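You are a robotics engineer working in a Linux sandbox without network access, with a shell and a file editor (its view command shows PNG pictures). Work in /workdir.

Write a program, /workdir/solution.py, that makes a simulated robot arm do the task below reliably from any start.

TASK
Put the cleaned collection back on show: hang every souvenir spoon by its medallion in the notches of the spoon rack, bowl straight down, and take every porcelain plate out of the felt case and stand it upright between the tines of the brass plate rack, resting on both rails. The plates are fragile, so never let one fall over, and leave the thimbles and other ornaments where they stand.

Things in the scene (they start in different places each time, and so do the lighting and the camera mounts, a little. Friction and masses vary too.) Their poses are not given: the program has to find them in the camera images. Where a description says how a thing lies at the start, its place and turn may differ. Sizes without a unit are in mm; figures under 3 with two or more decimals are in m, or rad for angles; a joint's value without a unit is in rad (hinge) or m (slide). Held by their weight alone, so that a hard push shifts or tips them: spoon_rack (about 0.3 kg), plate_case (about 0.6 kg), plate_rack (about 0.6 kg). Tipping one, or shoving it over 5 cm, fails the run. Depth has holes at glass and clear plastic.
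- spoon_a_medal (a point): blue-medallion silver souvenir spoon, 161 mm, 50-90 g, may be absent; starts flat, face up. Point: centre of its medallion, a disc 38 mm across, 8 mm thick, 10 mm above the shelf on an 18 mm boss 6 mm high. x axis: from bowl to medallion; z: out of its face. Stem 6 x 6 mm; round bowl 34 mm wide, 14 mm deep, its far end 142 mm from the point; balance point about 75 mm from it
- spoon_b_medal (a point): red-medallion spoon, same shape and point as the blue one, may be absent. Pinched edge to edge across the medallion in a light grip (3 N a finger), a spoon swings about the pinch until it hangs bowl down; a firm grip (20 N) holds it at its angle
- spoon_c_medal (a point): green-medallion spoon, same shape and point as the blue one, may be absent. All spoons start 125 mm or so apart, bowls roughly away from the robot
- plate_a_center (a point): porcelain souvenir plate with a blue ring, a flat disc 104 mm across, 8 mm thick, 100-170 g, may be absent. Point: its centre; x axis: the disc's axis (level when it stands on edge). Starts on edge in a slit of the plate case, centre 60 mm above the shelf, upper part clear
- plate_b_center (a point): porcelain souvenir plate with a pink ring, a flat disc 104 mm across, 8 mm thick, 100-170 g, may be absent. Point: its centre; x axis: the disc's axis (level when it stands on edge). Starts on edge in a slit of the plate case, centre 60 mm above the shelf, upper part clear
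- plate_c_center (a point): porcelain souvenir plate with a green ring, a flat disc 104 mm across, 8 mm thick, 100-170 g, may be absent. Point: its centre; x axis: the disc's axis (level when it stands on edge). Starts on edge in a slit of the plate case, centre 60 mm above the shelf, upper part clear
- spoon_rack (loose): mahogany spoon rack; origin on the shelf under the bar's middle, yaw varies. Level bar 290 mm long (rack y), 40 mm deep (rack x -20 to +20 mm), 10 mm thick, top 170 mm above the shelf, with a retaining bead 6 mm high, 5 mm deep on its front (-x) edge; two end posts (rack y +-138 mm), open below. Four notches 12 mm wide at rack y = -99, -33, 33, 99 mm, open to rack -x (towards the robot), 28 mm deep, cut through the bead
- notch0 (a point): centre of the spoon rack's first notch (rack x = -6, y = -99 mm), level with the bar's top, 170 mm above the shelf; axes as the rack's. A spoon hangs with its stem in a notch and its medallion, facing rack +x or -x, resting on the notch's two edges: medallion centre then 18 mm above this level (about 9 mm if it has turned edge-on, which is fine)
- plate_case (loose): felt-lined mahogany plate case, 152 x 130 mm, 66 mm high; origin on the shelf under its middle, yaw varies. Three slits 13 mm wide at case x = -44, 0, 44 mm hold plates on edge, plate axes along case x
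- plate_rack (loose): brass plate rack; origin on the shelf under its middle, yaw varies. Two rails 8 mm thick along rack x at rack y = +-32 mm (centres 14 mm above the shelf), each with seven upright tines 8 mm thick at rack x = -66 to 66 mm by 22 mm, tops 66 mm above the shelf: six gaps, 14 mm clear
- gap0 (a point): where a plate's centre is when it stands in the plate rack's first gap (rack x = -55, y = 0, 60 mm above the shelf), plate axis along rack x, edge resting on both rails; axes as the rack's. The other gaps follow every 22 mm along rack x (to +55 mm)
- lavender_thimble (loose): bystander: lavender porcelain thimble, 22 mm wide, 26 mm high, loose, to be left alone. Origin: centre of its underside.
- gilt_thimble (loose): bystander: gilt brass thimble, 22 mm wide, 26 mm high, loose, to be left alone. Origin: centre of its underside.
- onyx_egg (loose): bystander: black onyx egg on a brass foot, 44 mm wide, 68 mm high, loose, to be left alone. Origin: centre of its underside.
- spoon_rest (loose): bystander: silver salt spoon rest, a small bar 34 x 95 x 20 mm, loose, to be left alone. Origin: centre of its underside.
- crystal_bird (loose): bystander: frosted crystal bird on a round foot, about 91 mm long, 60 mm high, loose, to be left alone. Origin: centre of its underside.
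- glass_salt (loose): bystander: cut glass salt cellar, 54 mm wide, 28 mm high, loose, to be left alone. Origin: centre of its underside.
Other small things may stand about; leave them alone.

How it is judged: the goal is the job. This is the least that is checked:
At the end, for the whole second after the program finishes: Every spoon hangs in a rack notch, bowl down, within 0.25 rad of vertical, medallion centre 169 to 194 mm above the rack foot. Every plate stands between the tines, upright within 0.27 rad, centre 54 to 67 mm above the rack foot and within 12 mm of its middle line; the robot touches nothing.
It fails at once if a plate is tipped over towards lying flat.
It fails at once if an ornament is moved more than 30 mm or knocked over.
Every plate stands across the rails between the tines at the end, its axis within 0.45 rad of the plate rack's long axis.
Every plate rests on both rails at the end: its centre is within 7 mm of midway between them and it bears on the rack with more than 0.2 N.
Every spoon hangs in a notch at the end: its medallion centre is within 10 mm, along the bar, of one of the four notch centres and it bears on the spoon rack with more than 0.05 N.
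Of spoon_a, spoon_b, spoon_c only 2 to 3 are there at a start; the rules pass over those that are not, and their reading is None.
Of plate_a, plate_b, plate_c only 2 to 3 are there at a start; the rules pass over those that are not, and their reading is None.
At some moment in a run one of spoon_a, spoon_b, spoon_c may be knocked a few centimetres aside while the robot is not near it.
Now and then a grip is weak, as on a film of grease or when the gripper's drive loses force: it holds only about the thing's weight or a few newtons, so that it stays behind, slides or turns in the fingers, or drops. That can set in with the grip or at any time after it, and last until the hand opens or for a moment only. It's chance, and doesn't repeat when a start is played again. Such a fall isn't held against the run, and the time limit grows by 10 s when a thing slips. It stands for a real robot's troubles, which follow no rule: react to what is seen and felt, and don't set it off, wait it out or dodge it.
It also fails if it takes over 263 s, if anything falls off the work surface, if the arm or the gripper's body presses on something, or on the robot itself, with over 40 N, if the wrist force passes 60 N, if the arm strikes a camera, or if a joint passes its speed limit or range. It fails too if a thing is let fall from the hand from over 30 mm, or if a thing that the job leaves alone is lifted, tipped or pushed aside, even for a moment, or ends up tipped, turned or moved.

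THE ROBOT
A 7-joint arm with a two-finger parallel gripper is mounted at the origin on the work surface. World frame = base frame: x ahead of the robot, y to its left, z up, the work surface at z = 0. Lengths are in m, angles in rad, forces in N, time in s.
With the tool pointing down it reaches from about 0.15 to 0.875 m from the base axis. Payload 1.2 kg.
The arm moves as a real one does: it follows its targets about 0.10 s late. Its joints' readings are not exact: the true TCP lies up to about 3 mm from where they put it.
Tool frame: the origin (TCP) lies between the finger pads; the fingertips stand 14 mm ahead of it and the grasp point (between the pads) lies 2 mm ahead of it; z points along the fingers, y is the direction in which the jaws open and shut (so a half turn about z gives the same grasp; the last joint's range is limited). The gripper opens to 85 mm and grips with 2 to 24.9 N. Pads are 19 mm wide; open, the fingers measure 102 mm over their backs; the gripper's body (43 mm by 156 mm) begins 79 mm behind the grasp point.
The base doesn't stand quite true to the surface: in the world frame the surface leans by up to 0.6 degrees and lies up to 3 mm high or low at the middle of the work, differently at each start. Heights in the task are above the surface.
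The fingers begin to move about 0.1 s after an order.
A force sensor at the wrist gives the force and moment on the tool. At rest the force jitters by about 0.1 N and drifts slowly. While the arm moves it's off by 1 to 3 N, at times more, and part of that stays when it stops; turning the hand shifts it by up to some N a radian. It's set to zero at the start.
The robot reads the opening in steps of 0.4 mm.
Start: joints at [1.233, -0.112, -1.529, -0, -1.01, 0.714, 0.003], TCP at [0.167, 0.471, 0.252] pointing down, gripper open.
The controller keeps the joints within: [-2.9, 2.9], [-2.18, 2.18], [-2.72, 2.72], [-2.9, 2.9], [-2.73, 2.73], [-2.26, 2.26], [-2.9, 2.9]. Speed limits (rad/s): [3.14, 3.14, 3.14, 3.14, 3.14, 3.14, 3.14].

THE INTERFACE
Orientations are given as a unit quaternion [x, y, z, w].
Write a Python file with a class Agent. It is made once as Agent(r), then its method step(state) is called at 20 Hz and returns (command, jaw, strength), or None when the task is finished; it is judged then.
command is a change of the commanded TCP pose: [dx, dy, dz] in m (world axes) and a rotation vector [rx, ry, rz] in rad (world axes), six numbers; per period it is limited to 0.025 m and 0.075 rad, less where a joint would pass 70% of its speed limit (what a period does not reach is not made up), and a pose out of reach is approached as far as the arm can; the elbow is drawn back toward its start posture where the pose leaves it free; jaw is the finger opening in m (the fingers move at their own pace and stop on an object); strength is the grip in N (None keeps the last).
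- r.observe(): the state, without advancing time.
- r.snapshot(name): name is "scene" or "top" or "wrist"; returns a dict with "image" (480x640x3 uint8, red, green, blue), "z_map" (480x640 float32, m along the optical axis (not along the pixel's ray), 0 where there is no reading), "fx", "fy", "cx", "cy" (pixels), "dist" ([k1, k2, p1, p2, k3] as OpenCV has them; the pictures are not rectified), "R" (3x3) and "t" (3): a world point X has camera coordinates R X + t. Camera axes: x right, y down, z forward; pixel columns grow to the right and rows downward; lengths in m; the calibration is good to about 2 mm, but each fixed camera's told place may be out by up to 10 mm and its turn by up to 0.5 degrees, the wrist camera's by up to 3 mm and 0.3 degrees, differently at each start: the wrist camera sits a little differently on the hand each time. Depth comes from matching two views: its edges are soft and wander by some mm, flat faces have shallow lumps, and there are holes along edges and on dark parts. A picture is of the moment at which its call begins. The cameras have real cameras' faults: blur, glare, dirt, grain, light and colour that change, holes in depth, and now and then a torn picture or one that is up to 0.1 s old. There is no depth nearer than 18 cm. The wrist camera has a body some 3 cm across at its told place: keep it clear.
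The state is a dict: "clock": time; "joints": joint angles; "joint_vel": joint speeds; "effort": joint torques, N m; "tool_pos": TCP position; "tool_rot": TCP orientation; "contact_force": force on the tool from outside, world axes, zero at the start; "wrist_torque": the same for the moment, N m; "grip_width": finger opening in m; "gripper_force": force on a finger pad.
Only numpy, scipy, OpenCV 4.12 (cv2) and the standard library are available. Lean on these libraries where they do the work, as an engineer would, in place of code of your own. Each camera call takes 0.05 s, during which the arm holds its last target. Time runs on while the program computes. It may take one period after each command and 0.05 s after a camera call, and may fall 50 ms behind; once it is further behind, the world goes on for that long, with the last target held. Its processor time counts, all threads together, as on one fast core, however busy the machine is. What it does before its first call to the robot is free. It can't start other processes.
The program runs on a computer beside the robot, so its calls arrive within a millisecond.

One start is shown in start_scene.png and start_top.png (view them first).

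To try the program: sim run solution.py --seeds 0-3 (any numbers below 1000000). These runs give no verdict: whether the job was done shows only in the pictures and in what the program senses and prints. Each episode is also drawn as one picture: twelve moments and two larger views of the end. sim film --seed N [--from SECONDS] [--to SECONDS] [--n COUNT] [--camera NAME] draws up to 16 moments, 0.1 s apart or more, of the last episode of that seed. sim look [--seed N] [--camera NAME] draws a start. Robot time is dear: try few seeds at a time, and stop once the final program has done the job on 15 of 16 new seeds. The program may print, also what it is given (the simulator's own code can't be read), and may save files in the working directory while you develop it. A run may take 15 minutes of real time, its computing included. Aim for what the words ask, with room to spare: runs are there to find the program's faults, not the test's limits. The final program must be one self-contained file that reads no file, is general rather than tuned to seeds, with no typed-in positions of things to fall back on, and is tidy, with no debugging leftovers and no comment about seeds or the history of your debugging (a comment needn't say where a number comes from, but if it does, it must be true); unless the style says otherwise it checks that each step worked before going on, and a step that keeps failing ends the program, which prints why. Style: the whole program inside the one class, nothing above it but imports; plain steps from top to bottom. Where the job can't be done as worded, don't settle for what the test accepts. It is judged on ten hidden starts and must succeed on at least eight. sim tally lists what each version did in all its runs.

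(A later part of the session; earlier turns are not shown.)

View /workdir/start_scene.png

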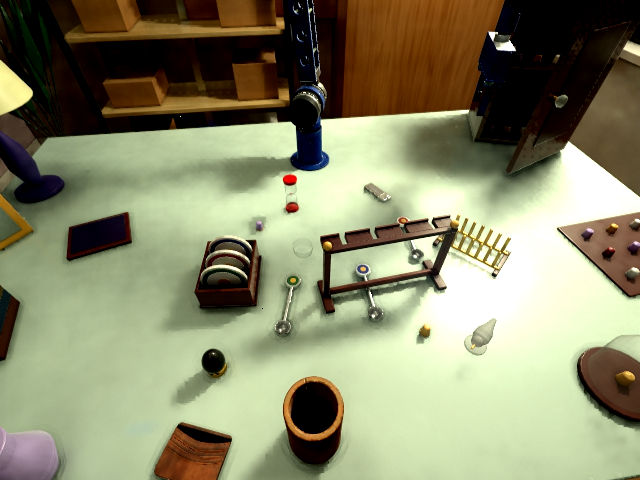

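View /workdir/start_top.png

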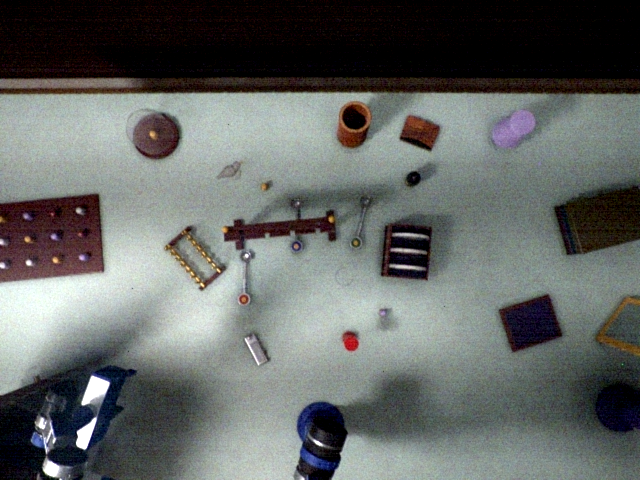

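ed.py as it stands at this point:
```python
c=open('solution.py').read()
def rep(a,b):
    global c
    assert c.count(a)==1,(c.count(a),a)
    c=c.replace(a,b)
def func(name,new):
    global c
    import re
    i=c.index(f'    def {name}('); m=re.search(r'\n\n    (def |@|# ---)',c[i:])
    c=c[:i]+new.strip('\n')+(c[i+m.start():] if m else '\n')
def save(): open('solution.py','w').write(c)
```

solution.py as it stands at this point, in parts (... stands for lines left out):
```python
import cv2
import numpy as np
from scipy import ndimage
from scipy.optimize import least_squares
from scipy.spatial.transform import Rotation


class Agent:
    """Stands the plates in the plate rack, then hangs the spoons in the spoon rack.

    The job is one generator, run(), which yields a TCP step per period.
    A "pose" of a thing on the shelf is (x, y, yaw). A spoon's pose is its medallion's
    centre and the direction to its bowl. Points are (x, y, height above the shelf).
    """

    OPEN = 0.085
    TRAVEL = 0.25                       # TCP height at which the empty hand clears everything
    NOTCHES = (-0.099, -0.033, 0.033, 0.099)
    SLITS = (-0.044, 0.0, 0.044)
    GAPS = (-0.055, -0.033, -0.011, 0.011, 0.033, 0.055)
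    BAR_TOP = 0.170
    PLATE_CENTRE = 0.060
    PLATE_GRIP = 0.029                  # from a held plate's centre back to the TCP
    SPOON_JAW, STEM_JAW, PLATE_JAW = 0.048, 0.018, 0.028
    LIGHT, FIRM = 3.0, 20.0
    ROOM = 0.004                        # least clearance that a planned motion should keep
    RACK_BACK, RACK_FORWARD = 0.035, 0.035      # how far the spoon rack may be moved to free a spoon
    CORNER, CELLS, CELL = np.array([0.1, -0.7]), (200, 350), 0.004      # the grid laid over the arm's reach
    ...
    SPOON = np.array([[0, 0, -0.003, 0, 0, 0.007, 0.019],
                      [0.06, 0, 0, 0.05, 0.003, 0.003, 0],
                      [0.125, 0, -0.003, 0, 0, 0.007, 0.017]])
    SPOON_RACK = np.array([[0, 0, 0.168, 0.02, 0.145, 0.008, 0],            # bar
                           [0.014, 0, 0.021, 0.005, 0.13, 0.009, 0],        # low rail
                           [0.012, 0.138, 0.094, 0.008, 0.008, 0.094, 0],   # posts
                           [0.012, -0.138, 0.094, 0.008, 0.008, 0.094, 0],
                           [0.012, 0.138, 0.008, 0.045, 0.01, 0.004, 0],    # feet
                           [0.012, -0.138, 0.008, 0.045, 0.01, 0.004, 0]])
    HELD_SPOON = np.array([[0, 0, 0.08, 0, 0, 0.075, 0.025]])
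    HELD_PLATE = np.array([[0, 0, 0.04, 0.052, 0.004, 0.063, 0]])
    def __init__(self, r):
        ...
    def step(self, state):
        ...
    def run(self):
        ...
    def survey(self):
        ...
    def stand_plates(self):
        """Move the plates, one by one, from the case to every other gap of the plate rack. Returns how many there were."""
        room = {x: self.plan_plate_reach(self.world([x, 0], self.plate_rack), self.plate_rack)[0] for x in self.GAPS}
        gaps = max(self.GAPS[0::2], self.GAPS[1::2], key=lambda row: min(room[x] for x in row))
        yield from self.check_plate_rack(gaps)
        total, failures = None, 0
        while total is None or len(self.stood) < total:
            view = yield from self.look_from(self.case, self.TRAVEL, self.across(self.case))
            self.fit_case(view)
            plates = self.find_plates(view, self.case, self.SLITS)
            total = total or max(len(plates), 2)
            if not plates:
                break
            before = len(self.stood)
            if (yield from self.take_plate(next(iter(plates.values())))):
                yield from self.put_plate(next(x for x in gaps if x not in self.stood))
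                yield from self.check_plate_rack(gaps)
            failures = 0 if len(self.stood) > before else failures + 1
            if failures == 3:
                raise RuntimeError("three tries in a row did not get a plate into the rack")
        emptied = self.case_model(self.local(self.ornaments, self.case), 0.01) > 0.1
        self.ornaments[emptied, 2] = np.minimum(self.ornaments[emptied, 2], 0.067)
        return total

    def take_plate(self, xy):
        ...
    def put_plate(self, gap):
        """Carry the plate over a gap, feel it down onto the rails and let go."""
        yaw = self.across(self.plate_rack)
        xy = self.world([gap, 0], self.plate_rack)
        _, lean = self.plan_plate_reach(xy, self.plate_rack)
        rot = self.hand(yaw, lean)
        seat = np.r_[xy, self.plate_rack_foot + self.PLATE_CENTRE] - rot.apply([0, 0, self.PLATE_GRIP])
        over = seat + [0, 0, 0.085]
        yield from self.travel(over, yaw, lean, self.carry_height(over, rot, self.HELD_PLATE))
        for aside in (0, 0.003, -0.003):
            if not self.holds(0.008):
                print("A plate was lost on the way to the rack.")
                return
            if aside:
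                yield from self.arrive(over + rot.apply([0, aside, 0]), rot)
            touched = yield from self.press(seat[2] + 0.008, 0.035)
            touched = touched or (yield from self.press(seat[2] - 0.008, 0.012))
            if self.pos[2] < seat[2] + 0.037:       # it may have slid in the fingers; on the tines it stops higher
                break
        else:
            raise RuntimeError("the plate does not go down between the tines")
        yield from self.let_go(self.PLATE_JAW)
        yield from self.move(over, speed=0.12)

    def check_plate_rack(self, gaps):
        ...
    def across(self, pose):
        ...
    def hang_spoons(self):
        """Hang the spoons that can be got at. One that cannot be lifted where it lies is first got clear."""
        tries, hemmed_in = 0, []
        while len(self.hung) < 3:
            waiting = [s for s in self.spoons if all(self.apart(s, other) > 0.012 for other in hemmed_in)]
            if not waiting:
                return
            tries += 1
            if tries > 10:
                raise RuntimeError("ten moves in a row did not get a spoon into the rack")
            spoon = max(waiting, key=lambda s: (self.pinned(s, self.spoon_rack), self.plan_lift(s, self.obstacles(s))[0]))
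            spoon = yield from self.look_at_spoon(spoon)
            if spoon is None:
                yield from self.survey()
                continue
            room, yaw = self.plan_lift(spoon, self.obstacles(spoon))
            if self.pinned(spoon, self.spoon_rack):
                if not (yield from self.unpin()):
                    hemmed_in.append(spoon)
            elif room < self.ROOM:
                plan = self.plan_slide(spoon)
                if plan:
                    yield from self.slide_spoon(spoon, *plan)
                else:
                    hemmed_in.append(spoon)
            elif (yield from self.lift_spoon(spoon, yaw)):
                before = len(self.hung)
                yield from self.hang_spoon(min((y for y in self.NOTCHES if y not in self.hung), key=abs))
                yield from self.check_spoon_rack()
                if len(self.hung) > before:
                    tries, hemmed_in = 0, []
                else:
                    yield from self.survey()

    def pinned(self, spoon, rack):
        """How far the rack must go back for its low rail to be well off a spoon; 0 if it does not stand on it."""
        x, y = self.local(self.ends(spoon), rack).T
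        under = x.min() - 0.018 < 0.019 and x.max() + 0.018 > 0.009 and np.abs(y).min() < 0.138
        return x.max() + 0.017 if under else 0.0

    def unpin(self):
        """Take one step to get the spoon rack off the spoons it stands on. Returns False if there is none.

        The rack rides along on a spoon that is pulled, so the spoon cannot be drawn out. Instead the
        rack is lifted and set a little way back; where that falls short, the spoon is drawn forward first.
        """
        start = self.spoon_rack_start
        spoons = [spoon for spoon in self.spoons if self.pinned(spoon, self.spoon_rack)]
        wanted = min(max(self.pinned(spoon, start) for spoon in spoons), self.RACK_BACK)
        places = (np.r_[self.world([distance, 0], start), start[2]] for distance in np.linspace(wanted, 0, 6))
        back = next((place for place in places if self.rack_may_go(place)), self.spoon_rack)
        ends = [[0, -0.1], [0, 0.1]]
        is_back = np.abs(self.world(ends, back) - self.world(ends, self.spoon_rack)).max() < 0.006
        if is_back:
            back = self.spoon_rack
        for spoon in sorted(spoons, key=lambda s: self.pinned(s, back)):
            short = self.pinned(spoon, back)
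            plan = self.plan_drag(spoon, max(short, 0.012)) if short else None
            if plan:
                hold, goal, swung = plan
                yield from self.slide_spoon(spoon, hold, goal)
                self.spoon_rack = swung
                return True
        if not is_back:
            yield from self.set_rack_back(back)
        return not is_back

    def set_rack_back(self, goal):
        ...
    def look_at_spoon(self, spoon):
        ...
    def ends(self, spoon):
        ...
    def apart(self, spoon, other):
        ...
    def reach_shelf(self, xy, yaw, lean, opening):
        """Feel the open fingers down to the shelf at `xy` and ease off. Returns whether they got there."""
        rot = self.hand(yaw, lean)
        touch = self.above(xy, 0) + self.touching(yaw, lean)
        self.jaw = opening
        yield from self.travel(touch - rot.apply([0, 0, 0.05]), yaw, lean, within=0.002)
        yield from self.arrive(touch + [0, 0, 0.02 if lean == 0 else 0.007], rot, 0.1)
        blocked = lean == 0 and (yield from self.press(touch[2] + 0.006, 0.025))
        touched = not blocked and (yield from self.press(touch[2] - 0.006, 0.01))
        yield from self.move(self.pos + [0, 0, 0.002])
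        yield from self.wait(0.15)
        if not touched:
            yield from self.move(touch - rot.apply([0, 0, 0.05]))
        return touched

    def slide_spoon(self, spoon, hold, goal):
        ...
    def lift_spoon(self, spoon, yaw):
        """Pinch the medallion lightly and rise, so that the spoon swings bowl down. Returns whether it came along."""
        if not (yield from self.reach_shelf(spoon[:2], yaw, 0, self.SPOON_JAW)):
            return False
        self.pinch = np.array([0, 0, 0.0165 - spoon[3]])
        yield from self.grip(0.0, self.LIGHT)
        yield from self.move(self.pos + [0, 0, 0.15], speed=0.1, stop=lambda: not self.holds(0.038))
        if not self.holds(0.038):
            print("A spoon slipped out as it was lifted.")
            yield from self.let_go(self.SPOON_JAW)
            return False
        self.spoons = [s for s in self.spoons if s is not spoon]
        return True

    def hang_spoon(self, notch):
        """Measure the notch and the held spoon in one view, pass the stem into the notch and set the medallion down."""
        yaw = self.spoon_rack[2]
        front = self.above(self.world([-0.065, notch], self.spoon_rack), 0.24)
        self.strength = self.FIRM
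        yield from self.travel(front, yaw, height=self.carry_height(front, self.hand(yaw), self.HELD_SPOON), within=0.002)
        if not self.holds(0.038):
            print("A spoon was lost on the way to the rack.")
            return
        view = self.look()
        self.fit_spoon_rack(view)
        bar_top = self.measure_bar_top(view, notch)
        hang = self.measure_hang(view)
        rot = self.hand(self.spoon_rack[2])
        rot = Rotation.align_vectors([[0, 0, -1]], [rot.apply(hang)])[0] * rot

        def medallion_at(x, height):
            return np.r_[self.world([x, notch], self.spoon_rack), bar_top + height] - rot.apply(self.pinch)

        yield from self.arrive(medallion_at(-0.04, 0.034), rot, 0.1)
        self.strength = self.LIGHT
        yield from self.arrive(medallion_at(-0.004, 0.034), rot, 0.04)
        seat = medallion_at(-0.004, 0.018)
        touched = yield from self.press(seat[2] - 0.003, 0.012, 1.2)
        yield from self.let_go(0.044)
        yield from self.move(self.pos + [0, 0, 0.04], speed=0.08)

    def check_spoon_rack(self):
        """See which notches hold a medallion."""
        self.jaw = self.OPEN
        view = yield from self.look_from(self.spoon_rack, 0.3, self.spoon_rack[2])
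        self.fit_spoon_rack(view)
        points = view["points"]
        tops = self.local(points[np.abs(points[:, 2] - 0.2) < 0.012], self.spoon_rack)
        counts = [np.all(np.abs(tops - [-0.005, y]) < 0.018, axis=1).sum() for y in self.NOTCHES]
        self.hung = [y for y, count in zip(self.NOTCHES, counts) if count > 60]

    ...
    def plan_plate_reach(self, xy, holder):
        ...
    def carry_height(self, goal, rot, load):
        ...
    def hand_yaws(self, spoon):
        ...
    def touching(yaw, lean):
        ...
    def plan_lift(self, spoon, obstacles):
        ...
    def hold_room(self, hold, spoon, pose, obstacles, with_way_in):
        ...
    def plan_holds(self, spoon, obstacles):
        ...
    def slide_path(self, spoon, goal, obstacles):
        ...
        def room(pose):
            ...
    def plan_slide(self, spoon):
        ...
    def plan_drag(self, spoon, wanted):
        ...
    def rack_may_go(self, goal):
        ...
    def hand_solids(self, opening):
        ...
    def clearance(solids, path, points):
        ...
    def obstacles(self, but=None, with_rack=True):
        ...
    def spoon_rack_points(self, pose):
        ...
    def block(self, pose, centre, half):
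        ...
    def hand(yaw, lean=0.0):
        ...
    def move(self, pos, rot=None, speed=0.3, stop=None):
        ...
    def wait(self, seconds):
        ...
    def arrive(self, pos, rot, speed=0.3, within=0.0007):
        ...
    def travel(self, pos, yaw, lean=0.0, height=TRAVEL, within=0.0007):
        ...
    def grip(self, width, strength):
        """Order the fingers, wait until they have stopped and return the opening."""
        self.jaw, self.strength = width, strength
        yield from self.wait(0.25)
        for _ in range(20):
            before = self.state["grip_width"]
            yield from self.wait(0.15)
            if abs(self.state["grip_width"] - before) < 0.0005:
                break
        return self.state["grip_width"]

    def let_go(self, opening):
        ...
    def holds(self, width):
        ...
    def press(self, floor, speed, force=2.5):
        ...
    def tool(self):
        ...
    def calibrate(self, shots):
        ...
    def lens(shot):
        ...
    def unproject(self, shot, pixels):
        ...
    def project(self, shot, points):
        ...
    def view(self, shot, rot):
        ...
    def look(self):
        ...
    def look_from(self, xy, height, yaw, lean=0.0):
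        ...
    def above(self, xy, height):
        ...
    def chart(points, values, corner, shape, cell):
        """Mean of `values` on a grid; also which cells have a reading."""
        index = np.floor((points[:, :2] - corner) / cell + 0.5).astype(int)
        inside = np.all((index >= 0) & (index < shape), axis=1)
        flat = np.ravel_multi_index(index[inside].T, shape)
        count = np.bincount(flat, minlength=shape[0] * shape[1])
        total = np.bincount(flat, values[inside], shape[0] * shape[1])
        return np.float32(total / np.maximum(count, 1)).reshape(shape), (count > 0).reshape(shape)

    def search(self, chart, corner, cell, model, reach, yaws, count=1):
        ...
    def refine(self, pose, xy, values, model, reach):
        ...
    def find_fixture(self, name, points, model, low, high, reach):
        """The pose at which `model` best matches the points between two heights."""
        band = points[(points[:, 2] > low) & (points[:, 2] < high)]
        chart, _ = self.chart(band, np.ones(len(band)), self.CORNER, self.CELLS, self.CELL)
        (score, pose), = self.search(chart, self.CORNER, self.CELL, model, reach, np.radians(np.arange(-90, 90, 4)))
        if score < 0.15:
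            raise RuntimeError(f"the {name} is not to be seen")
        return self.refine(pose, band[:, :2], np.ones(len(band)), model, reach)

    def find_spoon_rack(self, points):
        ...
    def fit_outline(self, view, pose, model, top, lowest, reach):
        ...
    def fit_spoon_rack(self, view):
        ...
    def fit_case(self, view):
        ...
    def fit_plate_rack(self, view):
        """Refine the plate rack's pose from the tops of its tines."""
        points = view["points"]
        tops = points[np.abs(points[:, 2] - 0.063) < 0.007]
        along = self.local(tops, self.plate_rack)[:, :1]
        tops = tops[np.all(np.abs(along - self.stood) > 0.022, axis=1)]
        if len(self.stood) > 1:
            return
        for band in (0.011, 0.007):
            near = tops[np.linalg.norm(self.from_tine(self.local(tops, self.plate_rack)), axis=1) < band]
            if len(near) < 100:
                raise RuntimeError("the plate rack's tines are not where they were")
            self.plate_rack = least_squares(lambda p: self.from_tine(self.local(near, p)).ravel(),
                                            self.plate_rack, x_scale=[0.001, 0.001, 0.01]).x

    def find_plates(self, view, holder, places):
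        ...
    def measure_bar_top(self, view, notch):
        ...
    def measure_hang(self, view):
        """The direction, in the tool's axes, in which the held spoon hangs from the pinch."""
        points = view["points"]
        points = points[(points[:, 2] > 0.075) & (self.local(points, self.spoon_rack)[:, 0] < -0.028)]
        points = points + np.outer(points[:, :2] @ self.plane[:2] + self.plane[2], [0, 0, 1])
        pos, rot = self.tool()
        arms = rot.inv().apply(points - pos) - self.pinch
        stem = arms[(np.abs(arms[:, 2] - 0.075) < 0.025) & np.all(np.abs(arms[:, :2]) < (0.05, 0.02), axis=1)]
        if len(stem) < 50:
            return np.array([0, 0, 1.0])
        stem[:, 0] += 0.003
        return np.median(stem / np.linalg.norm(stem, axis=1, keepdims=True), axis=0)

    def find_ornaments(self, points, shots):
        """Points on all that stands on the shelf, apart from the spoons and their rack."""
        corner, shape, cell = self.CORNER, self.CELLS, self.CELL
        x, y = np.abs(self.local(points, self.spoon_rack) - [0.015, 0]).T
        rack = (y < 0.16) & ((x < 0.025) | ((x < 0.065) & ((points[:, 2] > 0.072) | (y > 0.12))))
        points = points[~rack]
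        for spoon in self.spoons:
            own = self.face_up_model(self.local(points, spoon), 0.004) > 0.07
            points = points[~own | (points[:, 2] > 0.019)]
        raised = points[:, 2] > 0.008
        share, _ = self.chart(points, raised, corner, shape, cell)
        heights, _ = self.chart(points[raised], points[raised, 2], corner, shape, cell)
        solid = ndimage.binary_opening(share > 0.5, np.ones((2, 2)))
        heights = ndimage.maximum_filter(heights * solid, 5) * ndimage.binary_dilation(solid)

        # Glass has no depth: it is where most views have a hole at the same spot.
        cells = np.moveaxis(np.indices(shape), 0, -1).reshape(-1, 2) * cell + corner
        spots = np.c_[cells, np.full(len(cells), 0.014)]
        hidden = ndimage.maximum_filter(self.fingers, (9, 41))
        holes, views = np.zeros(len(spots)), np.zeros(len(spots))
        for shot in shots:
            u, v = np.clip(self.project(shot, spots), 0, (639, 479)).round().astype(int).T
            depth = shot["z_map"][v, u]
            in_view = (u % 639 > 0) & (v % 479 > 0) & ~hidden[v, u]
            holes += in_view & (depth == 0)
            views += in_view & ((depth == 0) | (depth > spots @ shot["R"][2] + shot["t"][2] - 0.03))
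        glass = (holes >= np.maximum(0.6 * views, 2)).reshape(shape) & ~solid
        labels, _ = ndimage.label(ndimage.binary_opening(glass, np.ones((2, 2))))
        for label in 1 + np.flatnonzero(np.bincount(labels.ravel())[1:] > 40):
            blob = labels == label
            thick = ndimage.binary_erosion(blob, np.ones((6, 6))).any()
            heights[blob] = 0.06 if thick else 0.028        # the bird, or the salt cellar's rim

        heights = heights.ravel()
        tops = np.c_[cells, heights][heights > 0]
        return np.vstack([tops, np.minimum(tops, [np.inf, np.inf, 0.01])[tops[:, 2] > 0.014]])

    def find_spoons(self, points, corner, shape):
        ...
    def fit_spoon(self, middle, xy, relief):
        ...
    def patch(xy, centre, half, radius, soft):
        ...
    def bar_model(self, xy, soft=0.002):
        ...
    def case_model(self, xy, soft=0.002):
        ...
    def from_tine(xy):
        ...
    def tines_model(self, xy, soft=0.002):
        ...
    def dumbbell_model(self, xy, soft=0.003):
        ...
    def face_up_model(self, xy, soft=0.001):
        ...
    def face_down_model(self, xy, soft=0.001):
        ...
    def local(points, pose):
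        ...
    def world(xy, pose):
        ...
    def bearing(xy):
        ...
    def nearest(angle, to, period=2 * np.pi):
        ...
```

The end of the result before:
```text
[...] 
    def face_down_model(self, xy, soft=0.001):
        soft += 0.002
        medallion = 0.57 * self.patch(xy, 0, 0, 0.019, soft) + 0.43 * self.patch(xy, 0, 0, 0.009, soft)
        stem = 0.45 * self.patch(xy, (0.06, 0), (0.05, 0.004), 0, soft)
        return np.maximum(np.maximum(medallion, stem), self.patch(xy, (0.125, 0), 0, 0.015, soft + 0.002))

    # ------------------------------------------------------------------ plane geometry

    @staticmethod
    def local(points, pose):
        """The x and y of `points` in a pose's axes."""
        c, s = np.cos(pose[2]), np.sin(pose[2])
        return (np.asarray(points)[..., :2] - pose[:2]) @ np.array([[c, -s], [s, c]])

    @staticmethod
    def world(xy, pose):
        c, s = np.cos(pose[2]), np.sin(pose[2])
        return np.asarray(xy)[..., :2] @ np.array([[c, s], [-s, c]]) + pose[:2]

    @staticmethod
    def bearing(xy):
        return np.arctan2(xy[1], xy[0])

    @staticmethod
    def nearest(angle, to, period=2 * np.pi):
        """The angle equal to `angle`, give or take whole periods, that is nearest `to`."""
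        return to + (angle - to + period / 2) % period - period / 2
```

```bash
cd /workdir; python3 - <<'E'
from ed import *
import ed
rep('''Stands the plates in the plate rack, then hangs the spoons in the spoon rack.''','''Hangs the spoons in the spoon rack, then stands the plates in the plate rack.''')
rep('''"""Move the plates, one by one, from the case to every other gap of the plate rack. Returns how many there were."""''','''"""Move the plates from the case to every other gap of the plate rack. Returns how many there were."""''')
rep('''            spoon = max(waiting, key=lambda s: (self.pinned(s, self.spoon_rack), self.plan_lift(s, self.obstacles(s))[0]))
            spoon = yield from self.look_at_spoon(spoon)
''','''            spoon = yield from self.look_at_spoon(max(waiting, key=self.priority))
''')
rep('''    def pinned(self''','''    def priority(self, spoon):
        """Pinned spoons come first, then those with the most room about them."""
        return self.pinned(spoon, self.spoon_rack), self.plan_lift(spoon, self.obstacles(spoon))[0]

    def pinned(self''')
rep('''        yield from self.travel(front, yaw, height=self.carry_height(front, self.hand(yaw), self.HELD_SPOON), within=0.002)
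''','''        height = self.carry_height(front, self.hand(yaw), self.HELD_SPOON)
        yield from self.travel(front, yaw, height=height, within=0.002)
''')
rep('''            touched = yield from self.press(seat[2] + 0.008, 0.035)
            touched = touched or (yield from self.press(seat[2] - 0.008, 0.012))
''','''            if not (yield from self.press(seat[2] + 0.008, 0.035)):
                yield from self.press(seat[2] - 0.008, 0.012)
''')
rep("        touched = yield from self.press(seat[2] - 0.003","        yield from self.press(seat[2] - 0.003")
rep('''"""Order the fingers, wait until they have stopped and return the opening."""''','''"""Order the fingers and wait until they have stopped."""''')
rep('''                break
        return self.state["grip_width"]
''','''                break
''')
rep('''"""Mean of `values` on a grid; also which cells have a reading."""''','''"""Mean of `values` on a grid, 0 where a cell has no reading."""''')
rep(".reshape(shape), (count > 0).reshape(shape)",".reshape(shape)")
ed.c=ed.c.replace(", _ = self.chart("," = self.chart(")
rep('''        x, y = np.abs(self.local(points, self.spoon_rack) - [0.015, 0]).T
        rack = (y < 0.16) & ((x < 0.025) | ((x < 0.065) & ((points[:, 2] > 0.072) | (y > 0.12))))
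        points = points[~rack]
''','''        x, y = np.abs(self.local(points, self.spoon_rack) - [0.013, 0]).T
        rail, feet = x < 0.027, (x < 0.053) & (y > 0.12)
        bar, bowls = (x < 0.065) & (points[:, 2] > 0.072), (x < 0.045) & (points[:, 2] > 0.035)
        points = points[(y > 0.156) | ~(rail | feet | bar | bowls)]
''')
rep('''        points = view["points"]
        tops = points[np.abs(points[:, 2] - 0.063) < 0.007]
''','''        if len(self.stood) > 1:
            return
        points = view["points"]
        tops = points[np.abs(points[:, 2] - 0.063) < 0.007]
''')
rep('''axis=1)]
        if len(self.stood) > 1:
            return
''','''axis=1)]
''')
rep('''from the tops of its tines."""''','''from the tops of its tines, unless plates hide most of them."""''')
rep("count > 60","count > 200")
rep("self.press(touch[2] + 0.006, 0.025)","self.press(touch[2] + 0.007, 0.025)")
rep("        stem[:, 0] += 0.003\n","        stem[:, 0] += 0.003             # from the stem's near face to its middle\n")
rep("0.0165 - spoon[3]])\n","0.0165 - spoon[3]])        # the hanging medallion's centre, from the TCP\n")
rep("Returns False if there is none.","Returns False if no step is possible.")
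rep('''        self.strength = self.LIGHT
        yield from self.arrive(medallion_at''','''        self.strength = self.LIGHT      # a stem that missed the notch would swing rather than shove the rack
        yield from self.arrive(medallion_at''')
save()
E
awk 'length>120' solution.py; grep -n "note(" solution.py; python3 -c "import solution"; md5sum solution.py; time sim run solution.py --seeds 2000-2007 | tee f1.txt
```

```text
1c8c0ae3806e05f4db84a7a317c52c54  solution.py
seed 2000: ran (207.81 s, 6.06 s of it while the program computed)
  peaks (forces smoothed over 0.04 s; joint_speed as a share of its limit): {'wrist_N': 5.92, 'joint_speed': 0.47}
  printed:
    The spoon rack stands on a spoon: setting it back.
    The spoon rack stands on a spoon: setting it back.
    A spoon slipped out as it was lifted.
    Done: 3 plates stand and 3 spoons hang.
seed 2001: ran (156.03 s, 2.73 s of it while the program computed)
  peaks (forces smoothed over 0.04 s; joint_speed as a share of its limit): {'wrist_N': 5.85, 'joint_speed': 0.47}
  printed:
    Done: 3 plates stand and 3 spoons hang.
seed 2002: ran (168.08 s, 5.08 s of it while the program computed)
  peaks (forces smoothed over 0.04 s; joint_speed as a share of its limit): {'wrist_N': 6.66, 'joint_speed': 0.47}
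  printed:
    The spoon rack stands on a spoon: setting it back.
    Done: 3 plates stand and 2 spoons hang.
seed 2003: ran (162.64 s, 2.64 s of it while the program computed)
  peaks (forces smoothed over 0.04 s; joint_speed as a share of its limit): {'wrist_N': 5.1, 'joint_speed': 0.48}
  printed:
    A spoon slipped out as it was lifted.
    Done: 3 plates stand and 3 spoons hang.
seed 2004: ran (133.43 s, 2.43 s of it while the program computed)
  peaks (forces smoothed over 0.04 s; joint_speed as a share of its limit): {'wrist_N': 5.04, 'joint_speed': 0.47}
  printed:
    Done: 3 plates stand and 2 spoons hang.
seed 2005: ran (145.56 s, 3.06 s of it while the program computed)
  peaks (forces smoothed over 0.04 s; joint_speed as a share of its limit): {'wrist_N': 5.52, 'joint_speed': 0.47}
  printed:
    A plate stayed behind in the case.
    Done: 3 plates stand and 2 spoons hang.
seed 2006: ran (143.54 s, 2.44 s of it while the program computed)
  peaks (forces smoothed over 0.04 s; joint_speed as a share of its limit): {'wrist_N': 4.77, 'joint_speed': 0.48}
  printed:
    Done: 3 plates stand and 2 spoons hang.
seed 2007: ran (131.93 s, 2.58 s of it while the program computed)
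  peaks (forces smoothed over 0.04 s; joint_speed as a share of its limit): {'wrist_N': 6.42, 'joint_speed': 0.45}
  printed:
    Done: 3 plates stand and 2 spoons hang.
seed 2000 drawn, picture: /workdir/pics/film_80_2000.png
seed 2001 drawn, picture: /workdir/pics/film_80_2001.png
seed 2002 drawn, picture: /workdir/pics/film_80_2002.png
seed 2003 drawn, picture: /workdir/pics/film_80_2003.png
seed 2004 drawn, picture: /workdir/pics/film_80_2004.png
seed 2005 drawn, picture: /workdir/pics/film_80_2005.png
seed 2006 drawn, picture: /workdir/pics/film_80_2006.png
seed 2007 drawn, picture: /workdir/pics/film_80_2007.png
8 run

real	7m50.223s
user	0m0.031s
sys	0m0.017s
```

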